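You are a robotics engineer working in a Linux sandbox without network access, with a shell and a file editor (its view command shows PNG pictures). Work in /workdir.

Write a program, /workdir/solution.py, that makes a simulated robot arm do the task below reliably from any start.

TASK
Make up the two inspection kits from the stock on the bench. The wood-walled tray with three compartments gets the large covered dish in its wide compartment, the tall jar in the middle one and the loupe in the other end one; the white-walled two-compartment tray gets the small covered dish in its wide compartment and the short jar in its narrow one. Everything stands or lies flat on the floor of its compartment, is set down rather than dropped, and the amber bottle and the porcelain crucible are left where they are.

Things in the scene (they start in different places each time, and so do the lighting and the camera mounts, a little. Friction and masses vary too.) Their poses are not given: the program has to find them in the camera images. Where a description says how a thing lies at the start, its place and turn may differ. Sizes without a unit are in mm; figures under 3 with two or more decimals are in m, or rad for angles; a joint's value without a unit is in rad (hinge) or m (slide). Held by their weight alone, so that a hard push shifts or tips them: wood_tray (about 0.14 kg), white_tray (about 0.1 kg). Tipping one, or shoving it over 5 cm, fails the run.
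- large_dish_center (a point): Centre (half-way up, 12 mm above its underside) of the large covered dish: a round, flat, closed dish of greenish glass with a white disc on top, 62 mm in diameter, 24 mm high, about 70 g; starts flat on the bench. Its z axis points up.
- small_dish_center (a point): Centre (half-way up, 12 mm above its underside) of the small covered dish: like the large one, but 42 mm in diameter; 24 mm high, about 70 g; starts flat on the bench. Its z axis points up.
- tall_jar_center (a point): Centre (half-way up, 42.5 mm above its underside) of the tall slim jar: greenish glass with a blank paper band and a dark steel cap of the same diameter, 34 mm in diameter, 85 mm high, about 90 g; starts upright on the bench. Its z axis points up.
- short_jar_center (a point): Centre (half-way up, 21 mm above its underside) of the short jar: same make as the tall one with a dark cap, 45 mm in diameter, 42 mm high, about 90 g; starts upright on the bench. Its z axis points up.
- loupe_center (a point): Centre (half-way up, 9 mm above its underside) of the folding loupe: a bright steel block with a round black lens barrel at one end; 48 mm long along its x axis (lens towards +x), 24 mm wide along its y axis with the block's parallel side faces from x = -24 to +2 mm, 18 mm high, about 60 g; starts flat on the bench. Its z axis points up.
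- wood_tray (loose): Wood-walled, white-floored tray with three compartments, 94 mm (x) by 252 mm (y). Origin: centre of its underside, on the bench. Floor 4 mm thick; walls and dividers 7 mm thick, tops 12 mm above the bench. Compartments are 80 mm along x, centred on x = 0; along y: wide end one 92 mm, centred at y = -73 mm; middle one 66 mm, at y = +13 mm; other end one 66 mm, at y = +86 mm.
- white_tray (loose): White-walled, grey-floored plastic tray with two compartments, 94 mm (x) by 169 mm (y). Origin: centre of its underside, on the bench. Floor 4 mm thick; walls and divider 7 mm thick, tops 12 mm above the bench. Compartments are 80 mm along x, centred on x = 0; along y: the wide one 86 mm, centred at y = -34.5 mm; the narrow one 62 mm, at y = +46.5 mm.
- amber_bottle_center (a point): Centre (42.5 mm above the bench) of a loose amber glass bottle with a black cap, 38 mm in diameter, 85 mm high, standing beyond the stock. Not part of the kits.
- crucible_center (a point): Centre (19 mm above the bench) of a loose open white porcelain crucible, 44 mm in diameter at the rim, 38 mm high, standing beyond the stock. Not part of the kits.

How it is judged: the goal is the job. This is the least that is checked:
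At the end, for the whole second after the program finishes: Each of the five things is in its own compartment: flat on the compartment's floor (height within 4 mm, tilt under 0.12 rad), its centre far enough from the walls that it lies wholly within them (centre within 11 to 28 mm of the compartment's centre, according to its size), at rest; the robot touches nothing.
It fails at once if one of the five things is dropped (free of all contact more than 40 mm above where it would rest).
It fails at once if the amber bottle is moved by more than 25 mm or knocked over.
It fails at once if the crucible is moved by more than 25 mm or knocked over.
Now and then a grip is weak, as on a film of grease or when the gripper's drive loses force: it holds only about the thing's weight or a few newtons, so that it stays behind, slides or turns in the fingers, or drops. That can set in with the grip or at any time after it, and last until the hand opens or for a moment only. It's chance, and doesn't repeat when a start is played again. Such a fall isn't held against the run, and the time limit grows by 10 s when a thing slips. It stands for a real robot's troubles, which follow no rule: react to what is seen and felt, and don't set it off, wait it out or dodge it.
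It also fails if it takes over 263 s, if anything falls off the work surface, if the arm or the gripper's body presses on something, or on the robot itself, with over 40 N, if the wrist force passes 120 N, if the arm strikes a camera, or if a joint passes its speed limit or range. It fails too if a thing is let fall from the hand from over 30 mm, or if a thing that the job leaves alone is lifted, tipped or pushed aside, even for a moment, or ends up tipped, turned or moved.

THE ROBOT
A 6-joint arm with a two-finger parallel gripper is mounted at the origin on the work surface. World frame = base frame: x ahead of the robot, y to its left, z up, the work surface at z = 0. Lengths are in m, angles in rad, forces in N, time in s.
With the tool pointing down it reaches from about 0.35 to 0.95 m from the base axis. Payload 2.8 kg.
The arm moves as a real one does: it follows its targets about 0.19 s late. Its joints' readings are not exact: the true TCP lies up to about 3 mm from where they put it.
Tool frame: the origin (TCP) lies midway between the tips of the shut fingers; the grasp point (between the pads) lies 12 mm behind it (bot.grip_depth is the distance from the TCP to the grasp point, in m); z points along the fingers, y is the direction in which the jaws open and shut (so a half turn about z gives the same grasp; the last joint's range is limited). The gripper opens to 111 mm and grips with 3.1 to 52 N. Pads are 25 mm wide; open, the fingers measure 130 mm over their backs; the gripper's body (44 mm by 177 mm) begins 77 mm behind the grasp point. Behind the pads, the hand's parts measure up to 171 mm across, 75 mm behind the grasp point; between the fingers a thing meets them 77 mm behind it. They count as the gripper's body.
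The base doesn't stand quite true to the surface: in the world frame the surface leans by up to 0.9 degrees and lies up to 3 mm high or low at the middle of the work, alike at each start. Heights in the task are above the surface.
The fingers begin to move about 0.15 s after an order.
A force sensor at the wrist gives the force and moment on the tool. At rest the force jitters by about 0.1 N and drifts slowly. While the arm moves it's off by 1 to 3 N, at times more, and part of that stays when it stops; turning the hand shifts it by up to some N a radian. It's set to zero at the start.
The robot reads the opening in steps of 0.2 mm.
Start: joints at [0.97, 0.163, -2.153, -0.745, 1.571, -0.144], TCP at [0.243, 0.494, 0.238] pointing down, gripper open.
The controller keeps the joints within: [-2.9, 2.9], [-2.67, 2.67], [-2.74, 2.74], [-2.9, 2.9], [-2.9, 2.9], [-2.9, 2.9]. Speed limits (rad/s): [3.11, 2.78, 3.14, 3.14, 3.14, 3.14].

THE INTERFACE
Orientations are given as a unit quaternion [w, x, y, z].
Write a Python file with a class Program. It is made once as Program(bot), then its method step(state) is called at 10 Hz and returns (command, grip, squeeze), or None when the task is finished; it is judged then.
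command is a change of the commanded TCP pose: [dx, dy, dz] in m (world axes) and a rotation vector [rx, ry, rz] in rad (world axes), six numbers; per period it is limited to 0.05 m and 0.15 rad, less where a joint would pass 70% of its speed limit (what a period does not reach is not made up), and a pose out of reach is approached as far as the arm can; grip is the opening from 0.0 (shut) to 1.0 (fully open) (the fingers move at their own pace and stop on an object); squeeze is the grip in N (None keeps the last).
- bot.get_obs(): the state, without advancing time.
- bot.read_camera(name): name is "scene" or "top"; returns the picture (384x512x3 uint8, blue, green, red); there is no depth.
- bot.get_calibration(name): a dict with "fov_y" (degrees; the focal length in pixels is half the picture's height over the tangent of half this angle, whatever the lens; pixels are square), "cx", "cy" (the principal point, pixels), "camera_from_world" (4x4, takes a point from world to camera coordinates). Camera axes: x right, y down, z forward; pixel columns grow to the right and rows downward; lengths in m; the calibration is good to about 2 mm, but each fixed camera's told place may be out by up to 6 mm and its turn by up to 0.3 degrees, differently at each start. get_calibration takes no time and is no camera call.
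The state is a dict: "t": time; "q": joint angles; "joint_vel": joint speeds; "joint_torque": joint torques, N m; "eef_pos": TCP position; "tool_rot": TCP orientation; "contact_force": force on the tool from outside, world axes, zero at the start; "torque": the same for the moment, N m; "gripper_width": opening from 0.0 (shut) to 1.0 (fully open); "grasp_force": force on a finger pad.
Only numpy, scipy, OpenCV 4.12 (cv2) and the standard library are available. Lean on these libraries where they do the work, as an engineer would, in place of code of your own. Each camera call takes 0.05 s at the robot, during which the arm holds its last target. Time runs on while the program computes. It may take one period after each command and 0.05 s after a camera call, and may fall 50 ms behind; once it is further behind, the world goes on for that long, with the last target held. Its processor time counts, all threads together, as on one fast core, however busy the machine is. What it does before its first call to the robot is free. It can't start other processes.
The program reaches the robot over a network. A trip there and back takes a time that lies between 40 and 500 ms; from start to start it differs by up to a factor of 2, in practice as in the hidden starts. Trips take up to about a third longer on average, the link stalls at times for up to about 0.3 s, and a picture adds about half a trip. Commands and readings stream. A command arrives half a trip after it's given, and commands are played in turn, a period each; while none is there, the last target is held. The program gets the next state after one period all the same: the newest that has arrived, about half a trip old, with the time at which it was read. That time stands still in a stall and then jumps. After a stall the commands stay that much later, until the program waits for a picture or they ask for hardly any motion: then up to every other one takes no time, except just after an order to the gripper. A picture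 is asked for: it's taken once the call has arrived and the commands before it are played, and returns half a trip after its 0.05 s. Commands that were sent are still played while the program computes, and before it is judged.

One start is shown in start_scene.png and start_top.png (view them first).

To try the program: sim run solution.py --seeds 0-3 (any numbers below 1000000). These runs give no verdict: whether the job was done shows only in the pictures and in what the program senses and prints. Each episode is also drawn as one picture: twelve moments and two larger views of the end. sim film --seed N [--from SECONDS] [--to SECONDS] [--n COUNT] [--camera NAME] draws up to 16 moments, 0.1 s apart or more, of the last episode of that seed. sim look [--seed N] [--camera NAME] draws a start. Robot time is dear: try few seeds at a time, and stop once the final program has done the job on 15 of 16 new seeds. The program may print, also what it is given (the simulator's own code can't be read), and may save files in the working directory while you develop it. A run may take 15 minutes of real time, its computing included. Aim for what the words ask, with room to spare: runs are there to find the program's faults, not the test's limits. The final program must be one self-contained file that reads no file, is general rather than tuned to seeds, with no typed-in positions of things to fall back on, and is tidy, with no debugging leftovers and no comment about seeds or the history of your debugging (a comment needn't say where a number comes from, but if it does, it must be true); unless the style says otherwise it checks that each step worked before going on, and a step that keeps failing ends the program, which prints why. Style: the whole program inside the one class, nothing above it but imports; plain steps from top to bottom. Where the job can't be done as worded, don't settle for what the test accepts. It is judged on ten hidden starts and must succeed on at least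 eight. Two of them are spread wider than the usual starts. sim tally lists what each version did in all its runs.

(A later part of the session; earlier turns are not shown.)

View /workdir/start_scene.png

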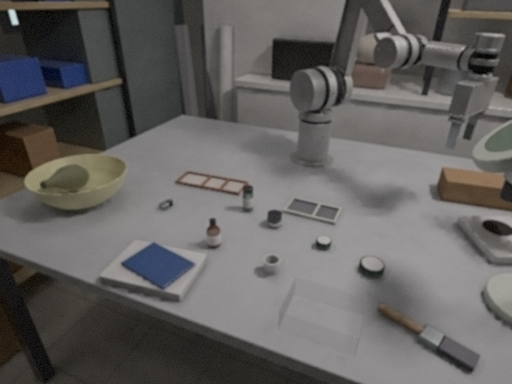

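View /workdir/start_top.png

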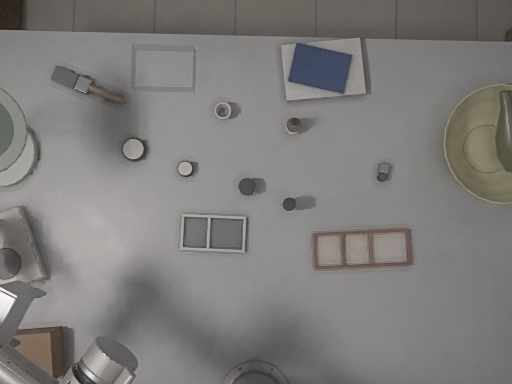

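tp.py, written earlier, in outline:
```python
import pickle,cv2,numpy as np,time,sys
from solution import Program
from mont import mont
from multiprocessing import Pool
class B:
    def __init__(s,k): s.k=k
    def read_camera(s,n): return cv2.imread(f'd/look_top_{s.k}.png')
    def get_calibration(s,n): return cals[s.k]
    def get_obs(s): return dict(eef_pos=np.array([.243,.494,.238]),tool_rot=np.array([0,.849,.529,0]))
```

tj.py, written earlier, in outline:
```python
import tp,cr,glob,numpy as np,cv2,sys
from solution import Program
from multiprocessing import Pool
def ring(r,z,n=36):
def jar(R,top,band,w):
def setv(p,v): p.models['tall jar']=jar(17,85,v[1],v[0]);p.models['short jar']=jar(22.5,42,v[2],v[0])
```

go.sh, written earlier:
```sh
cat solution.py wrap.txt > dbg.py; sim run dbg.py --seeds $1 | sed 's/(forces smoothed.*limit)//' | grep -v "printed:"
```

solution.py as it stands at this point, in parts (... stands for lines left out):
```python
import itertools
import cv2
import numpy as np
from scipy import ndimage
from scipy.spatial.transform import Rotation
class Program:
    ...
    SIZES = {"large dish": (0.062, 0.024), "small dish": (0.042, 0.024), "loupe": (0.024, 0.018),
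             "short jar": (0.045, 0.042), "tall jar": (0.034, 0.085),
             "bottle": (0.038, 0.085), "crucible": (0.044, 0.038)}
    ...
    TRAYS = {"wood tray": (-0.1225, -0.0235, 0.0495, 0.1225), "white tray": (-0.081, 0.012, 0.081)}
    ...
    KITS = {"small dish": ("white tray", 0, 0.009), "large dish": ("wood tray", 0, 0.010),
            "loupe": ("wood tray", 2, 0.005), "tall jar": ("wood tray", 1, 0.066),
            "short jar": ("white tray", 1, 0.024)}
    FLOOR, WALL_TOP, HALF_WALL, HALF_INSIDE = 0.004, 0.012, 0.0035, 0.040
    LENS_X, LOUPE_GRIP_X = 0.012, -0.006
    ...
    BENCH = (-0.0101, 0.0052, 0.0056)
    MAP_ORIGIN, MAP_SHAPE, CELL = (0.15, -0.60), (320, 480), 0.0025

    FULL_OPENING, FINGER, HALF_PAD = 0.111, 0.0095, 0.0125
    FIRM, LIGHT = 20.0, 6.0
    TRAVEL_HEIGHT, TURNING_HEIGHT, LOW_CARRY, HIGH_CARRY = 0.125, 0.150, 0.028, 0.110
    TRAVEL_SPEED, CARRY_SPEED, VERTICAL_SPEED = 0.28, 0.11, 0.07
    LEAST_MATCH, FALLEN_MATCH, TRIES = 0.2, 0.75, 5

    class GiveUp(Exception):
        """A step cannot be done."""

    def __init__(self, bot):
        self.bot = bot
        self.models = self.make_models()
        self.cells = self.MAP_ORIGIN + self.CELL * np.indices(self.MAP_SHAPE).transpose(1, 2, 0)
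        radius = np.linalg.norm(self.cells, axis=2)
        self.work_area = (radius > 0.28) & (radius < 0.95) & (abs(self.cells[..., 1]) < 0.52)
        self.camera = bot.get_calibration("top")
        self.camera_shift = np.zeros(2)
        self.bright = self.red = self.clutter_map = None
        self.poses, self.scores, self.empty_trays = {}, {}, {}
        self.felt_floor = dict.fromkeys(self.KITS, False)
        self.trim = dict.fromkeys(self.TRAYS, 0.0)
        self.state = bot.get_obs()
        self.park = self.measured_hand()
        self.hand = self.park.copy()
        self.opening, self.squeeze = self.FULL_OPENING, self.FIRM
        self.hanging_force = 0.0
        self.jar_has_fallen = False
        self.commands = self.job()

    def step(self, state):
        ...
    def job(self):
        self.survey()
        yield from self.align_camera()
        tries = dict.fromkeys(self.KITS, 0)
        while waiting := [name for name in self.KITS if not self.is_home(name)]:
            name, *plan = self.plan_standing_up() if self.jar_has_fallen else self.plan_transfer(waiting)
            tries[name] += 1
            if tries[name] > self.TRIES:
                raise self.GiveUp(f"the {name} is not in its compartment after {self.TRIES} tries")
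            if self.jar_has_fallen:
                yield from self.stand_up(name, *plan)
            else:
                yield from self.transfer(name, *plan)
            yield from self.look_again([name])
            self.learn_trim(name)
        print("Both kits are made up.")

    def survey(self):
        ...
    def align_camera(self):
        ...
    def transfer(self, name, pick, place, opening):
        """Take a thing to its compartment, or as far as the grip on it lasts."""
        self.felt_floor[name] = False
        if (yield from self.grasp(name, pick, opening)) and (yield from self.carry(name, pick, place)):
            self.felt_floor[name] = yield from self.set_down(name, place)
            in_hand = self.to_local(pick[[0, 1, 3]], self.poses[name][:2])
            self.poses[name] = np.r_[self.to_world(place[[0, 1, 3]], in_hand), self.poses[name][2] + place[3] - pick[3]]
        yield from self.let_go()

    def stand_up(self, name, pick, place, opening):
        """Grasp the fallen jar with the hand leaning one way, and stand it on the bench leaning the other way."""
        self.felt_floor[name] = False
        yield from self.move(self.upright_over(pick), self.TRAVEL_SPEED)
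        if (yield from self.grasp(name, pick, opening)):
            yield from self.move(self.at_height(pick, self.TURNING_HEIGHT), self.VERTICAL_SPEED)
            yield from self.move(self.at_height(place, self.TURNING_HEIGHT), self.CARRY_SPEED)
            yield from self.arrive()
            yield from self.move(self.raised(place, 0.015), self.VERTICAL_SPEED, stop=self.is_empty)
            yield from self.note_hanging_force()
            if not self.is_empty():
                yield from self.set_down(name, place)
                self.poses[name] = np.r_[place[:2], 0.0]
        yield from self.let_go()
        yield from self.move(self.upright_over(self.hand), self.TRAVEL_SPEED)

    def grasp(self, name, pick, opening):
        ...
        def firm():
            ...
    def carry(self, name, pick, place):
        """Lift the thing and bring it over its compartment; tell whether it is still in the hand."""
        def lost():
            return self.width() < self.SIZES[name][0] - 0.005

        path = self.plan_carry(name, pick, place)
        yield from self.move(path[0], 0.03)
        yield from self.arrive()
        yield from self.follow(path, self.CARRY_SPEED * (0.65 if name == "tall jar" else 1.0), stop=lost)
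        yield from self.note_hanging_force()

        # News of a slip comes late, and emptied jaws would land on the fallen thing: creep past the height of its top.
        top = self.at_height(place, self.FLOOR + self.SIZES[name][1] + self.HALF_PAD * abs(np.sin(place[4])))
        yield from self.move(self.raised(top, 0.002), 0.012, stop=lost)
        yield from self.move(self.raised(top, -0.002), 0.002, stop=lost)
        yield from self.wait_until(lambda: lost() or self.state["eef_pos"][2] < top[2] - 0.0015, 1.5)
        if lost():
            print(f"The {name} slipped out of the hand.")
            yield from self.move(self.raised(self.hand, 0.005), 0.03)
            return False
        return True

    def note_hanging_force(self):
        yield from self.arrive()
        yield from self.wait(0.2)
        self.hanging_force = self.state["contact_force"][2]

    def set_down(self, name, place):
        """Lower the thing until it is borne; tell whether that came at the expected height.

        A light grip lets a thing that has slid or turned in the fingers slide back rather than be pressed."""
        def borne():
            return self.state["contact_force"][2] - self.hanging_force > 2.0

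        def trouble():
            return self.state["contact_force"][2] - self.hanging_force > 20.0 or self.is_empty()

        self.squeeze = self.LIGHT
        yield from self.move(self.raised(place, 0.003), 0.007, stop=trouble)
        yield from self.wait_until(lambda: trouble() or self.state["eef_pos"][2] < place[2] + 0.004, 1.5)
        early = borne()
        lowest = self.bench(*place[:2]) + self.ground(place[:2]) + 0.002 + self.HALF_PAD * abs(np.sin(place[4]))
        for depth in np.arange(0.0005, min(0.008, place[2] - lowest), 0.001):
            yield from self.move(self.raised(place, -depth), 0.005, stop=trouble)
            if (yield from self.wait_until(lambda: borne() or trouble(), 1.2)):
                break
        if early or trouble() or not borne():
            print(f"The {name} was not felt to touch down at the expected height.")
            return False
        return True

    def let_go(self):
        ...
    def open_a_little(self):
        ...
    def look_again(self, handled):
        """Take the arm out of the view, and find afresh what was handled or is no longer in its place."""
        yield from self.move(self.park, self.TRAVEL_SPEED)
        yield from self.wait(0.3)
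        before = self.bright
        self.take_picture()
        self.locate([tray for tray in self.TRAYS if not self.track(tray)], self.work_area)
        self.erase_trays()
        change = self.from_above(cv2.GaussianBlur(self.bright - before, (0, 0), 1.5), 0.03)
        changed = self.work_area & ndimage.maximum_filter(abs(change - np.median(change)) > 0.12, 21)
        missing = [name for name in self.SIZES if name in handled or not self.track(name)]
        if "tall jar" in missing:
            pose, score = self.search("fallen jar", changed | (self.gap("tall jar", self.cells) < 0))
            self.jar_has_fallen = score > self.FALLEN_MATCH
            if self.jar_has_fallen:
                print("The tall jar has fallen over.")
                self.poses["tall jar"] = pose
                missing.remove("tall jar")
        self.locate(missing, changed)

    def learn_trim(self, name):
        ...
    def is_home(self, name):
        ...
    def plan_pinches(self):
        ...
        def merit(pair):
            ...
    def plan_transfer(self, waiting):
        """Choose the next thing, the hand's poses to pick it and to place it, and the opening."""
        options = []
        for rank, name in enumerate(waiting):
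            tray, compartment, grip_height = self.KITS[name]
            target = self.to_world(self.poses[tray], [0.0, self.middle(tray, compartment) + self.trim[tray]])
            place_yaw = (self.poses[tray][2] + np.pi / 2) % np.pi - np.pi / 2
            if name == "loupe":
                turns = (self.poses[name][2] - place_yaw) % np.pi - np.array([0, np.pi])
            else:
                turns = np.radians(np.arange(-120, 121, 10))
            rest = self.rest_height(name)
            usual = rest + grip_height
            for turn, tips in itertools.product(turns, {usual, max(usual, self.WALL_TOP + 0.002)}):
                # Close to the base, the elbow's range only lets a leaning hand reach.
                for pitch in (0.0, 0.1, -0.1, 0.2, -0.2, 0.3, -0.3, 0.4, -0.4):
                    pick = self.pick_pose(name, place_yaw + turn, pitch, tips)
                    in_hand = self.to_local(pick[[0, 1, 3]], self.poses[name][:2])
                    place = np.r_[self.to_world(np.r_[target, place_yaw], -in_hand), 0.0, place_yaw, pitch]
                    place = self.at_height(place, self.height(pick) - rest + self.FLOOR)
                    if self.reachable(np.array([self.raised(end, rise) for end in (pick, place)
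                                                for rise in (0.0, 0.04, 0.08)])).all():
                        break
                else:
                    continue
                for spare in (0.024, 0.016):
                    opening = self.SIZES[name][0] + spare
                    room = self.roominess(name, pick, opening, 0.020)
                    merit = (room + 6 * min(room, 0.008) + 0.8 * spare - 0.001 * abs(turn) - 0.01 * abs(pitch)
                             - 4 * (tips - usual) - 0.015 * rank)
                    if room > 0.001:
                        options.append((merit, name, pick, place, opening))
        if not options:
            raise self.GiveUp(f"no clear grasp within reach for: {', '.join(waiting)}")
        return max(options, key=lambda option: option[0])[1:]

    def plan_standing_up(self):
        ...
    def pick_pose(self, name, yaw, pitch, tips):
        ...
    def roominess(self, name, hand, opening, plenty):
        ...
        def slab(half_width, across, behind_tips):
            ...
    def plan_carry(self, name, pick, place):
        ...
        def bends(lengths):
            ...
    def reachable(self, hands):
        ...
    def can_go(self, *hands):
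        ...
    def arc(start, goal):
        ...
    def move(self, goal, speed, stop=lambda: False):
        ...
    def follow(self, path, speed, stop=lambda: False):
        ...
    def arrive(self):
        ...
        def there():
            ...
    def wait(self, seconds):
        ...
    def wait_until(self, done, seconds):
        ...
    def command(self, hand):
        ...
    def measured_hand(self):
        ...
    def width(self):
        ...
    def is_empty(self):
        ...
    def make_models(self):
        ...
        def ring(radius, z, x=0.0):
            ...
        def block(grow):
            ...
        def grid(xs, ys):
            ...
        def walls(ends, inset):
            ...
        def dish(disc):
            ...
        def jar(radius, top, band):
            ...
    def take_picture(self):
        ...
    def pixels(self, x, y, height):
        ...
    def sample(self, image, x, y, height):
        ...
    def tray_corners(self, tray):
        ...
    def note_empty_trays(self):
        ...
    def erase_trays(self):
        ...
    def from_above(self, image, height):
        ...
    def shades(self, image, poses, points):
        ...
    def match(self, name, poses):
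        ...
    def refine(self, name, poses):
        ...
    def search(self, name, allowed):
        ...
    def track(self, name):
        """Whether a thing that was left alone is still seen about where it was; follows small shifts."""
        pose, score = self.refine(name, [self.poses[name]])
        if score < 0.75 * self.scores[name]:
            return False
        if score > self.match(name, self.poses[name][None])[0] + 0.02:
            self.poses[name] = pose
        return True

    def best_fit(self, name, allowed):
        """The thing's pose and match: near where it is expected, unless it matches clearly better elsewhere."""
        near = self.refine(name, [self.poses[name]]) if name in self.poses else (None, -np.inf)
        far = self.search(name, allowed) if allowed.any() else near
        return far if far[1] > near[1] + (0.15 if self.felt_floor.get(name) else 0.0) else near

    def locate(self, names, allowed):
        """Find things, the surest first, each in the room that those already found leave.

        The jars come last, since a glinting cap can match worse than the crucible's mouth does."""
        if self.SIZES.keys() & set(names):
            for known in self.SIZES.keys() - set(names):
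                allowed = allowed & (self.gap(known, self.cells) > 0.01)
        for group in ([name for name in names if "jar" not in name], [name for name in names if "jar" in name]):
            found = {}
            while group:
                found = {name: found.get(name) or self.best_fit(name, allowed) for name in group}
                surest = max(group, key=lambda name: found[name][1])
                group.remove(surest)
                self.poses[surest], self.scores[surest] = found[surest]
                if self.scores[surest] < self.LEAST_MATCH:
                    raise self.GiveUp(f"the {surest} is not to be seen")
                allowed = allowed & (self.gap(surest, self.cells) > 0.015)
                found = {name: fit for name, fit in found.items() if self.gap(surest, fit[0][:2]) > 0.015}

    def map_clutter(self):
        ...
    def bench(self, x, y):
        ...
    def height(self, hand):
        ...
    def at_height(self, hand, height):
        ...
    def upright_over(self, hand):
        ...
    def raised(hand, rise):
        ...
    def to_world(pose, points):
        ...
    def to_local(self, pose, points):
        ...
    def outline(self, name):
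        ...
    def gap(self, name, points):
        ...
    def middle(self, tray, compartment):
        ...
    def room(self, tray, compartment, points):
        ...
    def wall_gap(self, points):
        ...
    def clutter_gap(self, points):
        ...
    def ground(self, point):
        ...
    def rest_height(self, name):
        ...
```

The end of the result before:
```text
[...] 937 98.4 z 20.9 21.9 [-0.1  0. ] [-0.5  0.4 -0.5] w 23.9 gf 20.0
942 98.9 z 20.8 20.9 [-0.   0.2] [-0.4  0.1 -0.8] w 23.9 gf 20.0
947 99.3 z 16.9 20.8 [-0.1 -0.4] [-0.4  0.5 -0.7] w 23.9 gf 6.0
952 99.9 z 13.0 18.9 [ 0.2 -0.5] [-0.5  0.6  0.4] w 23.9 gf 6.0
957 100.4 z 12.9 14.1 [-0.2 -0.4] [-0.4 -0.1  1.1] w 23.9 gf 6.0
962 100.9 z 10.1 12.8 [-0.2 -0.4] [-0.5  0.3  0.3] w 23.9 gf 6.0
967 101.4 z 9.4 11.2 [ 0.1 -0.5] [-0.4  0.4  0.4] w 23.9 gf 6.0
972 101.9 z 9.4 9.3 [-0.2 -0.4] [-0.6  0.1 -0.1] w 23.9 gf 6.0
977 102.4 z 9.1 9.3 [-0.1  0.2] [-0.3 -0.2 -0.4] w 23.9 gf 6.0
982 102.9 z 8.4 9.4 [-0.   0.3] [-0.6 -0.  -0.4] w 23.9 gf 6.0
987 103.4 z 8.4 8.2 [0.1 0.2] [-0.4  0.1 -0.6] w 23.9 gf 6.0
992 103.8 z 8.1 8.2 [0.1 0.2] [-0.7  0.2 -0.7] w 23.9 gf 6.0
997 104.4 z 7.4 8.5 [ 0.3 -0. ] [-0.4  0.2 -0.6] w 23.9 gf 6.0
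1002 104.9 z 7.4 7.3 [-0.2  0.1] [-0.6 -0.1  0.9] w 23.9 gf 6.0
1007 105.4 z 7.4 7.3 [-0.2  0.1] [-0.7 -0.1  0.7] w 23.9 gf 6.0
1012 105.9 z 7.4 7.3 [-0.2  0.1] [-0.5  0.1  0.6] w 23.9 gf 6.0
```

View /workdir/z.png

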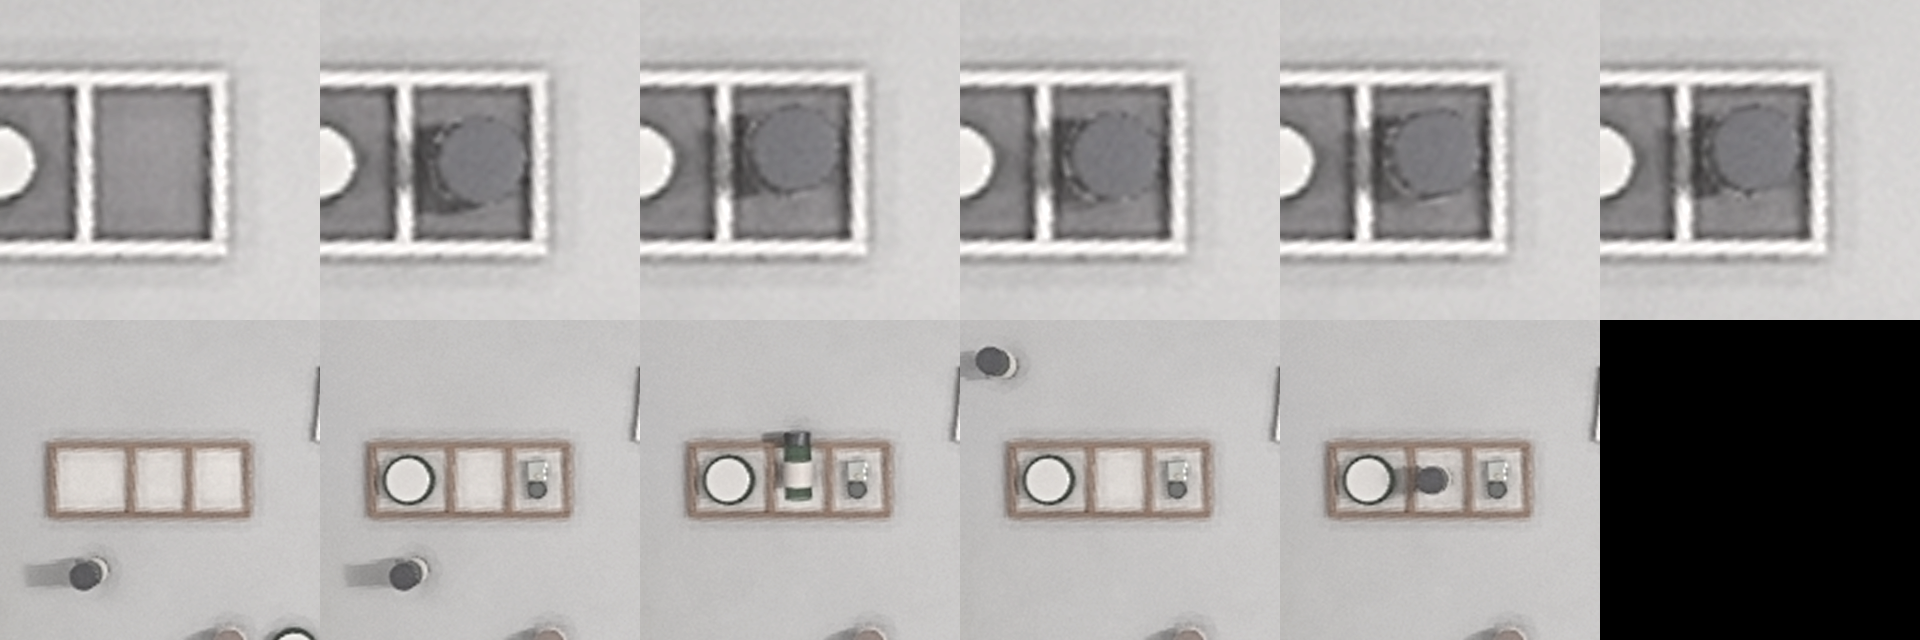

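```bash
cd /workdir; cat > tj2.py <<'E'
import tp,cr,glob,numpy as np,cv2,sys
from solution import Program
from tj import ring
from multiprocessing import Pool
def pale(R,top,band):
    return [("brighter",3,ring(R-3,top),ring(R+.5,top)),("edge",3,ring(R-2,top),ring(R+.5,top)),("brighter",2,ring(R+.8,band),ring(R-2,band)),("brighter",1,ring(R+.5,band),ring(R+3.5,band)),
       ("alike",2,ring(R-4,top),ring(3,top)),("same hue",1,ring(R/2,top),ring(R+12,top))]
def setv(p): p.models['p tall jar']=pale(17,85,50);p.models['p short jar']=pale(22.5,42,22)
def one(s):
    p=Program(tp.B(s));p.take_picture();p.poses=tp.ref[s];setv(p);r=[]
    for n in('tall jar','short jar'):
        al=p.work_area&np.all([p.gap(k,p.cells)>(.015 if k!=n else 0) for k in p.poses],0)
        r.append([p.search(m,a)[1] for m in(n,'p '+n) for a in(p.gap(n,p.cells)<-.005,al)])
    return r
if __name__=='__main__':
    r=np.array(Pool(4).map(one,range(160)));np.set_printoptions(precision=2,suppress=True,linewidth=200)
    for k in(0,1):
        print('rival max',r[:,k,1].max(),r[:,k,3].max())
        for s in np.argsort(r[:,k,[0,2]].max(1)-r[:,k,[1,3]].max(1))[:6]:print(s,r[s,k])
    for f,k in [(f,-1) for f in sorted(glob.glob('d/r_*'))]+[('d/r_1.37931.pkl',k) for k in(-2,-3,-4,-5,-6)]+[('d/r_1.36348.pkl',k) for k in(5,6,7,8)]:
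        p,d=cr.load(f);setv(p);p.bot.k=0;p.take_picture();p.note_empty_trays();p.bot.k=k;p.take_picture();p.erase_trays();o=f+str(k)
        for n in('short jar','p short jar'):
            c=cr.comp(p,'short jar');a=p.refine(n,[c]);b=p.search(n,np.linalg.norm(p.cells-c[:2],axis=2)<.04)
            o+=f'  {(p.to_local(c,a[0][:2])*1e3).round(1)} {a[1]:.2f} / {(p.to_local(c,b[0][:2])*1e3).round(1)} {b[1]:.2f} |'
        print(o)
E
python3 tj2.py
```

```text
rival max 0.382449 0.41469136
74 [0.31 0.29 0.33 0.35]
105 [0.46 0.35 0.3  0.34]
71 [0.51 0.28 0.31 0.37]
92 [0.52 0.34 0.21 0.37]
1 [0.51 0.33 0.16 0.34]
49 [0.55 0.31 0.18 0.38]
rival max 0.37118852 0.3680801
143 [0.4  0.31 0.3  0.3 ]
78 [0.41 0.23 0.39 0.31]
41 [0.44 0.29 0.23 0.31]
84 [0.45 0.31 0.31 0.29]
24 [0.48 0.21 0.24 0.33]
158 [0.49 0.27 0.22 0.33]
d/r_1.34408.pkl-1  [ 2.  -0.2] 0.40 / [1.3 0.5] 0.39 |  [-0.3 -0.5] 0.25 / [44.4 -5.3] 0.22 |
d/r_1.34473.pkl-1  [-4.5 -1.4] 0.37 / [-3.2 -1.2] 0.37 |  [-3.2  0.9] 0.13 / [-19.9  39.8] 0.26 |
d/r_1.35886.pkl-1  [1.  1.5] 0.33 / [0.9 1.5] 0.33 |  [0.2 3.1] 0.43 / [0.1 2.9] 0.42 |
d/r_1.35990.pkl-1  [2.8 0.2] 0.47 / [2.5 0.1] 0.47 |  [3.4 1. ] 0.27 / [3.1 1. ] 0.26 |
d/r_1.36178.pkl-1  [3.5 0.4] 0.35 / [ 4.  -0.1] 0.35 |  [2.2 1.8] 0.10 / [-38.9   3. ] 0.24 |
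d/r_1.36348.pkl-1  [ 4.8 -2.2] 0.32 / [ 4.5 -1.1] 0.31 |  [0.1 1.5] 0.13 / [ 20.2 -34.8] 0.18 |
d/r_1.36488.pkl-1  [ 1.7 -2.9] 0.39 / [ 1.6 -2.7] 0.40 |  [-0.6 -3. ] 0.22 / [-19.  -40.9] 0.22 |
d/r_1.36575.pkl-1  [ 7.3 -2. ] 0.34 / [ 7.4 -1.6] 0.33 |  [3.6 0.4] 0.10 / [-34.6  10.8] 0.24 |
d/r_1.36784.pkl-1  [ 0.1 -2.7] 0.41 / [ 0.6 -1.5] 0.39 |  [ 0.1 -2.7] 0.25 / [-42.9  -6.5] 0.23 |
d/r_1.36794.pkl-1  [ 1.5 -1.2] 0.44 / [ 1.8 -1.4] 0.45 |  [ 2.  -1.4] 0.19 / [ 39.2 -19.7] 0.27 |
d/r_1.37519.pkl-1  [ 0.5 -1.9] 0.27 / [ 1.7 -0.8] 0.28 |  [-0.2 -2.3] 0.26 / [ 0.4 -2.5] 0.26 |
d/r_1.37931.pkl-1  [-2.8  1.2] 0.18 / [  1.2 -19.9] 0.26 |  [-4.9 -2. ] 0.32 / [-6.4 -1.6] 0.32 |
d/r_1.38219.pkl-1  [-0.2 -0. ] 0.32 / [-0.3  1. ] 0.31 |  [0.2 0.5] 0.09 / [-32.1  30.7] 0.19 |
d/r_1.39218.pkl-1  [ 1.1 -0.9] 0.28 / [ 1.  -1.4] 0.28 |  [ 0.6 -1.3] 0.19 / [-39.6  -3. ] 0.20 |
d/r_1.37931.pkl-2  [-3.3 -2.5] 0.26 / [  1.1 -19.5] 0.31 |  [-3.9 -0.8] 0.29 / [-4.  -0.9] 0.28 |
d/r_1.37931.pkl-3  [ 0.2 -2. ] 0.18 / [  1.5 -19.1] 0.29 |  [-2.7 -1.8] 0.30 / [-2.8 -1.9] 0.30 |
d/r_1.37931.pkl-4  [-2.1  1.4] 0.15 / [ -3.8 -19.4] 0.24 |  [-5.9 -2.5] 0.26 / [-6.  -2.5] 0.27 |
d/r_1.37931.pkl-5  [-0.7  0.9] 0.17 / [  4.4 -19.3] 0.32 |  [0.7 1.4] 0.25 / [0.4 1.3] 0.26 |
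d/r_1.37931.pkl-6  [-1.  -1.2] 0.14 / [43.4 -0.6] 0.16 |  [-3.9 -3.4] 0.22 / [-32.9 -19.3] 0.23 |
d/r_1.36348.pkl5  [ 3.6 -2.6] 0.14 / [-24.9   8.5] 0.16 |  [ 1.2 -5.4] 0.22 / [ 10.8 -35.6] 0.23 |
d/r_1.36348.pkl6  [ 3.4 -0.8] 0.26 / [25.3  8.1] 0.32 |  [-0.  -1.8] 0.17 / [ 28.7 -35.8] 0.21 |
d/r_1.36348.pkl7  [1.7 8. ] 0.22 / [18.5  7.8] 0.34 |  [2.4 0.8] 0.11 / [ 24.1 -33.8] 0.24 |
d/r_1.36348.pkl8  [-0.3  8.3] 0.26 / [4.2 9.2] 0.30 |  [0. 0.] 0.07 / [ 23.8 -29.6] 0.23 |
```

```bash
cd /workdir; python3 - <<'E'
s=open('solution.py').read()
def rep(a,b,n=1):
    global s
    assert s.count(a)==n,a
    s=s.replace(a,b)
def between(a,b,new):
    global s
    i=s.index(a);s=s[:i]+new+s[s.index(b,i):]
rep("LEAST_MATCH, FALLEN_MATCH, TRIES = 0.2, 0.75, 5","LEAST_MATCH, SURE_MATCH, FALLEN_MATCH = 0.2, 0.45, 0.75\n    TRIES, TIME_LIMIT, TIME_PER_SLIP, TIME_PER_TRY = 5, 263.0, 10.0, 22.0")
rep("        self.trim =","        self.put_by_hand = dict.fromkeys(self.KITS, False)\n        self.trim =")
rep("        self.hanging_force = 0.0\n","        self.hanging_force, self.deadline = 0.0, self.TIME_LIMIT\n")
rep("        self.felt_floor[name] = False\n","",2)
rep('''            if self.jar_has_fallen:
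                yield from''','''            if self.state["t"] + self.TIME_PER_TRY > self.deadline:
                raise self.GiveUp(f"no time is left for: {', '.join(waiting)}")
            self.put_by_hand[name] = self.felt_floor[name] = False
            if self.jar_has_fallen:
                yield from''')
rep('''            self.felt_floor[name] = yield from self.set_down(name, place)
''','''            was_propped = self.rest_height(name) > self.FLOOR
            self.felt_floor[name] = yield from self.set_down(name, place, 0.008 if was_propped else 0.002)
            self.put_by_hand[name] = not self.is_empty()
''')
rep("                yield from self.set_down(name, place)","                yield from self.set_down(name, place, 0.008)")
rep('''def set_down(self, name, place):
        """Lower the thing until it is borne; tell whether that came at the expected height.''','''def set_down(self, name, place, leeway):
        """Lower the thing until it is borne, at most `leeway` below its place; tell whether that went as expected.''')
rep("min(0.008, place[2] - lowest)","min(leeway, place[2] - lowest)")
rep('''slipped out of the hand.")
''','''slipped out of the hand.")
            self.deadline += self.TIME_PER_SLIP
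''')
rep("for spare in (0.024, 0.016):","for spare in (0.024, 0.016) if self.scores[name] > self.SURE_MATCH else (0.055, 0.036, 0.020):")
rep("+ 0.8 * spare - 0.001","- 0.8 * (spares[0] - spare) - 0.001")
rep("for spare in (0.024, 0.016) if self.scores[name] > self.SURE_MATCH else (0.055, 0.036, 0.020):","for spare in spares:")
rep("            rest = self.rest_height(name)\n","            spares = (0.024, 0.016) if self.scores[name] > self.SURE_MATCH else (0.055, 0.036, 0.020)\n            rest = self.rest_height(name)\n")
between("                    merit = (room","                    if room > 0.001",'''                    merit = (room + 6 * min(room, 0.008) - 0.8 * (spares[0] - spare) - 4 * (tips - usual)
                             - 0.001 * abs(turn) - 0.01 * abs(pitch) - 0.015 * rank)
''')
rep("if score > self.match(name, self.poses[name][None])[0] + 0.02:","if score > max(self.SURE_MATCH, self.match(name, self.poses[name][None])[0] + 0.02):")
between("    def best_fit","    def locate",'''    def best_fit(self, name, allowed):
        """The thing's pose and match. Only a sure match overrules where the hand has put it,
        for the short jar's cap can be the very grey of its tray's floor."""
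        near = self.refine(name, [self.poses[name]]) if name in self.poses else (None, -np.inf)
        far = self.search(name, allowed) if allowed.any() else near
        if not self.put_by_hand.get(name):
            return far if far[1] > near[1] else near
        if far[1] > max(near[1] + 0.15, self.SURE_MATCH):
            return far
        return near if near[1] > self.SURE_MATCH else (self.poses[name], near[1])

''')
rep("if self.scores[surest] < self.LEAST_MATCH:",'if self.scores[surest] < self.LEAST_MATCH and not (surest == "short jar" and self.put_by_hand[surest]):')
open('solution.py','w').write(s)
E
python3 tp.py | grep -E "^0\.|^1\.|DIFF|tall|pinch|no clear|True"; mkdir -p old; mv d/r_* old/; sh go.sh 200-200 | tee o.txt; grep -q Traceback o.txt || sh go.sh 201-203; sed -n 1,300p solution.py
```

```text
0.610784935951233
30 ['pinch 14']
47 ['loupe room 20 place 6 high True pitch 0.0 left 3']
80 ['DIFF short jar']
82 ['tall jar room 20 place 20 high False pitch 0.0 left 3']
84 ['loupe room 19 place 6 high True pitch 0.0 left 3']
105 ['DIFF tall jar']
135 ['loupe room 20 place 6 high True pitch 0.0 left 3']
seed 200: stopped at 41.30 s: the program stopped with an error, or used up its computing time (41.3 s, 1.78 s of it while the program computed)
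  peaks : {'wrist_N': 3.9, 'joint_speed': 0.34}
    Traceback (most recent call last):
      File "/workdir/dbg.py", line 822, in step
        r=super().step(st)
      File "/workdir/dbg.py", line 66, in step
        return next(self.commands, None)
      File "/workdir/dbg.py", line 88, in job
        yield from self.transfer(name, *plan)
      File "/workdir/dbg.py", line 127, in transfer
        self.felt_floor[name] = yield from self.set_down(name, place, 0.008 if was_propped else 0.002)
                                ^^^^^^^^^^^^^^^^^^^^^^^^^^^^^^^^^^^^^^^^^^^^^^^^^^^^^^^^^^^^^^^^^^^^^^
      File "/workdir/dbg.py", line 830, in set_down
        s.note='F %.0f dz %.1f'%(max(l['contact_force'][2] for l in s.log[i:]),(s.state['eef_pos'][2]-a[-1][2])*1e3)
                                                                                                      ~~~~~^^^
    TypeError: 'float' object is not subscriptable
      t23 large dish off [180.  108.7] m0.85  
seed 200 drawn, picture: /workdir/pics/film_25_200.png
1 run
import itertools

import cv2
import numpy as np
from scipy import ndimage
from scipy.spatial.transform import Rotation


class Program:
    """Makes up the two inspection kits. Each step is a generator of commands; `job` lists the steps.

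    A pose is (x, y, yaw). A hand pose is (x, y, z, yaw, pitch): the jaws move across the yaw,
    and the pitch leans the hand about that same direction. Heights are above the bench."""

    # Width between the jaws, and height.
    SIZES = {"large dish": (0.062, 0.024), "small dish": (0.042, 0.024), "loupe": (0.024, 0.018),
             "short jar": (0.045, 0.042), "tall jar": (0.034, 0.085),
             "bottle": (0.038, 0.085), "crucible": (0.044, 0.038)}
    # The middles of each tray's cross walls, along its y.
    TRAYS = {"wood tray": (-0.1225, -0.0235, 0.0495, 0.1225), "white tray": (-0.081, 0.012, 0.081)}
    # Tray, compartment, and the fingertips' height on the thing; in the preferred order, low things first.
    KITS = {"small dish": ("white tray", 0, 0.009), "large dish": ("wood tray", 0, 0.010),
            "loupe": ("wood tray", 2, 0.005), "tall jar": ("wood tray", 1, 0.066),
            "short jar": ("white tray", 1, 0.024)}
    FLOOR, WALL_TOP, HALF_WALL, HALF_INSIDE = 0.004, 0.012, 0.0035, 0.040
    LENS_X, LOUPE_GRIP_X = 0.012, -0.006

    # The bench's plane z = a x + b y + c, measured with the fingertips; it is alike at each start.
    BENCH = (-0.0101, 0.0052, 0.0056)
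    MAP_ORIGIN, MAP_SHAPE, CELL = (0.15, -0.60), (320, 480), 0.0025

    FULL_OPENING, FINGER, HALF_PAD = 0.111, 0.0095, 0.0125
    FIRM, LIGHT = 20.0, 6.0
    TRAVEL_HEIGHT, TURNING_HEIGHT, LOW_CARRY, HIGH_CARRY = 0.125, 0.150, 0.028, 0.110
    TRAVEL_SPEED, CARRY_SPEED, VERTICAL_SPEED = 0.28, 0.11, 0.07
    LEAST_MATCH, SURE_MATCH, FALLEN_MATCH = 0.2, 0.45, 0.75
    TRIES, TIME_LIMIT, TIME_PER_SLIP, TIME_PER_TRY = 5, 263.0, 10.0, 22.0

    class GiveUp(Exception):
        """A step cannot be done."""

    def __init__(self, bot):
        self.bot = bot
        self.models = self.make_models()
        self.cells = self.MAP_ORIGIN + self.CELL * np.indices(self.MAP_SHAPE).transpose(1, 2, 0)
        radius = np.linalg.norm(self.cells, axis=2)
        self.work_area = (radius > 0.28) & (radius < 0.95) & (abs(self.cells[..., 1]) < 0.52)
        self.camera = bot.get_calibration("top")
        self.camera_shift = np.zeros(2)
        self.bright = self.red = self.clutter_map = None
        self.poses, self.scores, self.empty_trays = {}, {}, {}
        self.felt_floor = dict.fromkeys(self.KITS, False)
        self.put_by_hand = dict.fromkeys(self.KITS, False)
        self.trim = dict.fromkeys(self.TRAYS, 0.0)
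        self.state = bot.get_obs()
        self.park = self.measured_hand()
        self.hand = self.park.copy()
        self.opening, self.squeeze = self.FULL_OPENING, self.FIRM
        self.hanging_force, self.deadline = 0.0, self.TIME_LIMIT
        self.jar_has_fallen = False
        self.commands = self.job()

    def step(self, state):
        self.state = state
        try:
            return next(self.commands, None)
        except self.GiveUp as reason:
            print(f"Stopped: {reason}")
            return None

    # ----------------------------------------------------------------- the job

    def job(self):
        self.survey()
        yield from self.align_camera()
        tries = dict.fromkeys(self.KITS, 0)
        while waiting := [name for name in self.KITS if not self.is_home(name)]:
            name, *plan = self.plan_standing_up() if self.jar_has_fallen else self.plan_transfer(waiting)
            tries[name] += 1
            if tries[name] > self.TRIES:
                raise self.GiveUp(f"the {name} is not in its compartment after {self.TRIES} tries")
            if self.state["t"] + self.TIME_PER_TRY > self.deadline:
                raise self.GiveUp(f"no time is left for: {', '.join(waiting)}")
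            self.put_by_hand[name] = self.felt_floor[name] = False
            if self.jar_has_fallen:
                yield from self.stand_up(name, *plan)
            else:
                yield from self.transfer(name, *plan)
            yield from self.look_again([name])
            self.learn_trim(name)
        print("Both kits are made up.")

    def survey(self):
        """Find both trays, the seven loose things and the clutter around them."""
        self.take_picture()
        self.locate(self.TRAYS, self.work_area)
        self.note_empty_trays()
        self.erase_trays()
        off_trays = np.all([self.gap(tray, self.cells) > 0.005 for tray in self.TRAYS], axis=0)
        self.locate(self.SIZES, self.work_area & off_trays)
        self.map_clutter()

    def align_camera(self):
        """Centre a dish between the jaws in two directions; where it is then seen gives the camera's error."""
        pinches = []
        for name, pick, opening in self.plan_pinches():
            for _ in range(self.TRIES):
                held = yield from self.grasp(name, pick, opening)
                where = self.measured_hand()
                yield from self.let_go()
                if held:
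                    pinches.append((name, where[:2], np.array([-np.sin(where[3]), np.cos(where[3])])))
                    break
            else:
                raise self.GiveUp(f"the {name} is not where the camera sees it")
        yield from self.look_again([name for name, _, _ in pinches])
        self.camera_shift = sum(jaws * (jaws @ (where - self.poses[name][:2])) for name, where, jaws in pinches)
        if np.linalg.norm(self.camera_shift) > 0.025:
            raise self.GiveUp("the camera and the hand disagree by more than the calibration allows")
        for pose in self.poses.values():
            pose[:2] += self.camera_shift

    def transfer(self, name, pick, place, opening):
        """Take a thing to its compartment, or as far as the grip on it lasts."""
        if (yield from self.grasp(name, pick, opening)) and (yield from self.carry(name, pick, place)):
            was_propped = self.rest_height(name) > self.FLOOR
            self.felt_floor[name] = yield from self.set_down(name, place, 0.008 if was_propped else 0.002)
            self.put_by_hand[name] = not self.is_empty()
            in_hand = self.to_local(pick[[0, 1, 3]], self.poses[name][:2])
            self.poses[name] = np.r_[self.to_world(place[[0, 1, 3]], in_hand), self.poses[name][2] + place[3] - pick[3]]
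        yield from self.let_go()

    def stand_up(self, name, pick, place, opening):
        """Grasp the fallen jar with the hand leaning one way, and stand it on the bench leaning the other way."""
        yield from self.move(self.upright_over(pick), self.TRAVEL_SPEED)
        if (yield from self.grasp(name, pick, opening)):
            yield from self.move(self.at_height(pick, self.TURNING_HEIGHT), self.VERTICAL_SPEED)
            yield from self.move(self.at_height(place, self.TURNING_HEIGHT), self.CARRY_SPEED)
            yield from self.arrive()
            yield from self.move(self.raised(place, 0.015), self.VERTICAL_SPEED, stop=self.is_empty)
            yield from self.note_hanging_force()
            if not self.is_empty():
                yield from self.set_down(name, place, 0.008)
                self.poses[name] = np.r_[place[:2], 0.0]
        yield from self.let_go()
        yield from self.move(self.upright_over(self.hand), self.TRAVEL_SPEED)

    def grasp(self, name, pick, opening):
        """Come down astride the thing and shut the jaws; tell whether they hold it."""
        def firm():
            return self.state["grasp_force"] > 0.7 * self.FIRM

        self.opening = opening
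        yield from self.move(self.at_height(pick, self.TRAVEL_HEIGHT), self.TRAVEL_SPEED)
        yield from self.arrive()
        yield from self.move(self.raised(pick, 0.006), self.VERTICAL_SPEED)
        yield from self.move(pick, 0.012)
        yield from self.arrive()
        for _ in range(self.TRIES):
            self.opening, self.squeeze = 0.0, self.FIRM
            yield from self.wait_until(lambda: firm() or self.is_empty(), 2.5)
            yield from self.wait(0.3)
            if abs(self.width() - self.SIZES[name][0]) > 0.004:
                print(f"The jaws shut to {1000 * self.width():.0f} mm, which is not the width of the {name}.")
                return False
            if firm():
                self.hand[:3] = self.state["eef_pos"]
                return True
            print(f"The grip on the {name} is weak.")
            yield from self.open_a_little()
        raise self.GiveUp(f"the gripper gets no firm grip on the {name}")

    def carry(self, name, pick, place):
        """Lift the thing and bring it over its compartment; tell whether it is still in the hand."""
        def lost():
            return self.width() < self.SIZES[name][0] - 0.005

        path = self.plan_carry(name, pick, place)
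        yield from self.move(path[0], 0.03)
        yield from self.arrive()
        yield from self.follow(path, self.CARRY_SPEED * (0.65 if name == "tall jar" else 1.0), stop=lost)
        yield from self.note_hanging_force()

        # News of a slip comes late, and emptied jaws would land on the fallen thing: creep past the height of its top.
        top = self.at_height(place, self.FLOOR + self.SIZES[name][1] + self.HALF_PAD * abs(np.sin(place[4])))
        yield from self.move(self.raised(top, 0.002), 0.012, stop=lost)
        yield from self.move(self.raised(top, -0.002), 0.002, stop=lost)
        yield from self.wait_until(lambda: lost() or self.state["eef_pos"][2] < top[2] - 0.0015, 1.5)
        if lost():
            print(f"The {name} slipped out of the hand.")
            self.deadline += self.TIME_PER_SLIP
            yield from self.move(self.raised(self.hand, 0.005), 0.03)
            return False
        return True

    def note_hanging_force(self):
        yield from self.arrive()
        yield from self.wait(0.2)
        self.hanging_force = self.state["contact_force"][2]

    def set_down(self, name, place, leeway):
        """Lower the thing until it is borne, at most `leeway` below its place; tell whether that went as expected.

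        A light grip lets a thing that has slid or turned in the fingers slide back rather than be pressed."""
        def borne():
            return self.state["contact_force"][2] - self.hanging_force > 2.0

        def trouble():
            return self.state["contact_force"][2] - self.hanging_force > 20.0 or self.is_empty()

        self.squeeze = self.LIGHT
        yield from self.move(self.raised(place, 0.003), 0.007, stop=trouble)
        yield from self.wait_until(lambda: trouble() or self.state["eef_pos"][2] < place[2] + 0.004, 1.5)
        early = borne()
        lowest = self.bench(*place[:2]) + self.ground(place[:2]) + 0.002 + self.HALF_PAD * abs(np.sin(place[4]))
        for depth in np.arange(0.0005, min(leeway, place[2] - lowest), 0.001):
            yield from self.move(self.raised(place, -depth), 0.005, stop=trouble)
            if (yield from self.wait_until(lambda: borne() or trouble(), 1.2)):
                break
        if early or trouble() or not borne():
            print(f"The {name} was not felt to touch down at the expected height.")
            return False
        return True

    def let_go(self):
        """Open a little and rise straight up. An empty hand opens only once it is clear."""
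        if not self.is_empty():
            yield from self.open_a_little()
        yield from self.move(self.raised(self.hand, 0.020), 0.03)
        yield from self.move(self.at_height(self.hand, max(self.TRAVEL_HEIGHT, self.height(self.hand))), 0.1)
        self.opening = self.FULL_OPENING

    def open_a_little(self):
        self.opening = min(self.width() + 0.011, self.FULL_OPENING)
        if not (yield from self.wait_until(lambda: self.width() > self.opening - 0.002, 4.0)):
            raise self.GiveUp("the gripper does not open")

    def look_again(self, handled):
        """Take the arm out of the view, and find afresh what was handled or is no longer in its place."""
        yield from self.move(self.park, self.TRAVEL_SPEED)
        yield from self.wait(0.3)
        before = self.bright
        self.take_picture()
        self.locate([tray for tray in self.TRAYS if not self.track(tray)], self.work_area)
        self.erase_trays()
        change = self.from_above(cv2.GaussianBlur(self.bright - before, (0, 0), 1.5), 0.03)
        changed = self.work_area & ndimage.maximum_filter(abs(change - np.median(change)) > 0.12, 21)
        missing = [name for name in self.SIZES if name in handled or not self.track(name)]
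        if "tall jar" in missing:
            pose, score = self.search("fallen jar", changed | (self.gap("tall jar", self.cells) < 0))
            self.jar_has_fallen = score > self.FALLEN_MATCH
            if self.jar_has_fallen:
                print("The tall jar has fallen over.")
                self.poses["tall jar"] = pose
                missing.remove("tall jar")
        self.locate(missing, changed)

    def learn_trim(self, name):
        """A dish is seen sharply, so where it ends up across the jaws corrects the aim at its tray."""
        tray, compartment, _ = self.KITS[name]
        if "dish" in name and self.felt_floor[name]:
            miss = self.to_local(self.poses[tray], self.poses[name][:2])[1] - self.middle(tray, compartment)
            self.trim[tray] = np.clip(self.trim[tray] - 0.7 * miss, -0.004, 0.004)

    def is_home(self, name):
        """Whether the thing is seen upright about the middle of its compartment, and not on a wall."""
        tray, compartment, _ = self.KITS[name]
        miss = self.to_local(self.poses[tray], self.poses[name][:2]) - [0.0, self.middle(tray, compartment)]
        on_floor = self.felt_floor[name] or self.room(tray, compartment, self.outline(name)).min() > 0.002
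        return np.linalg.norm(miss) < 0.009 and on_floor and not (name == "tall jar" and self.jar_has_fallen)

    # ---------------------------------------------------------------- planning

    def plan_pinches(self):
        """Two grasps of a dish, at right angles, with the most room for a camera that is still out."""
        options = {}
        for name, turn in itertools.product(("small dish", "large dish"), range(-9, 9)):
            opening = self.SIZES[name][0] + 0.040
            pick = self.pick_pose(name, np.radians(10 * turn), 0.0, self.KITS[name][2])
            if self.reachable(pick):
                options[name, turn] = self.roominess(name, pick, opening, 0.030), (name, pick, opening)
        pairs = [(a, b) for a, b in itertools.product(options, repeat=2) if a[1] - b[1] == 9]
        if not pairs:
            raise self.GiveUp("neither dish is within reach")

        def merit(pair):
            aside = sum(abs(self.poses[name][1]) for name, _ in pair)
            return min(options[key][0] for key in pair) - 0.005 * aside - 1e-5 * abs(pair[1][1])

        return [options[key][1] for key in max(pairs, key=merit)]

    def plan_transfer(self, waiting):
        """Choose the next thing, the hand's poses to pick it and to place it, and the opening."""
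        options = []
        for rank, name in enumerate(waiting):
            tray, compartment, grip_height = self.KITS[name]
            target = self.to_world(self.poses[tray], [0.0, self.middle(tray, compartment) + self.trim[tray]])
            place_yaw = (self.poses[tray][2] + np.pi / 2) % np.pi - np.pi / 2
            if name == "loupe":
                turns = (self.poses[name][2] - place_yaw) % np.pi - np.array([0, np.pi])
```

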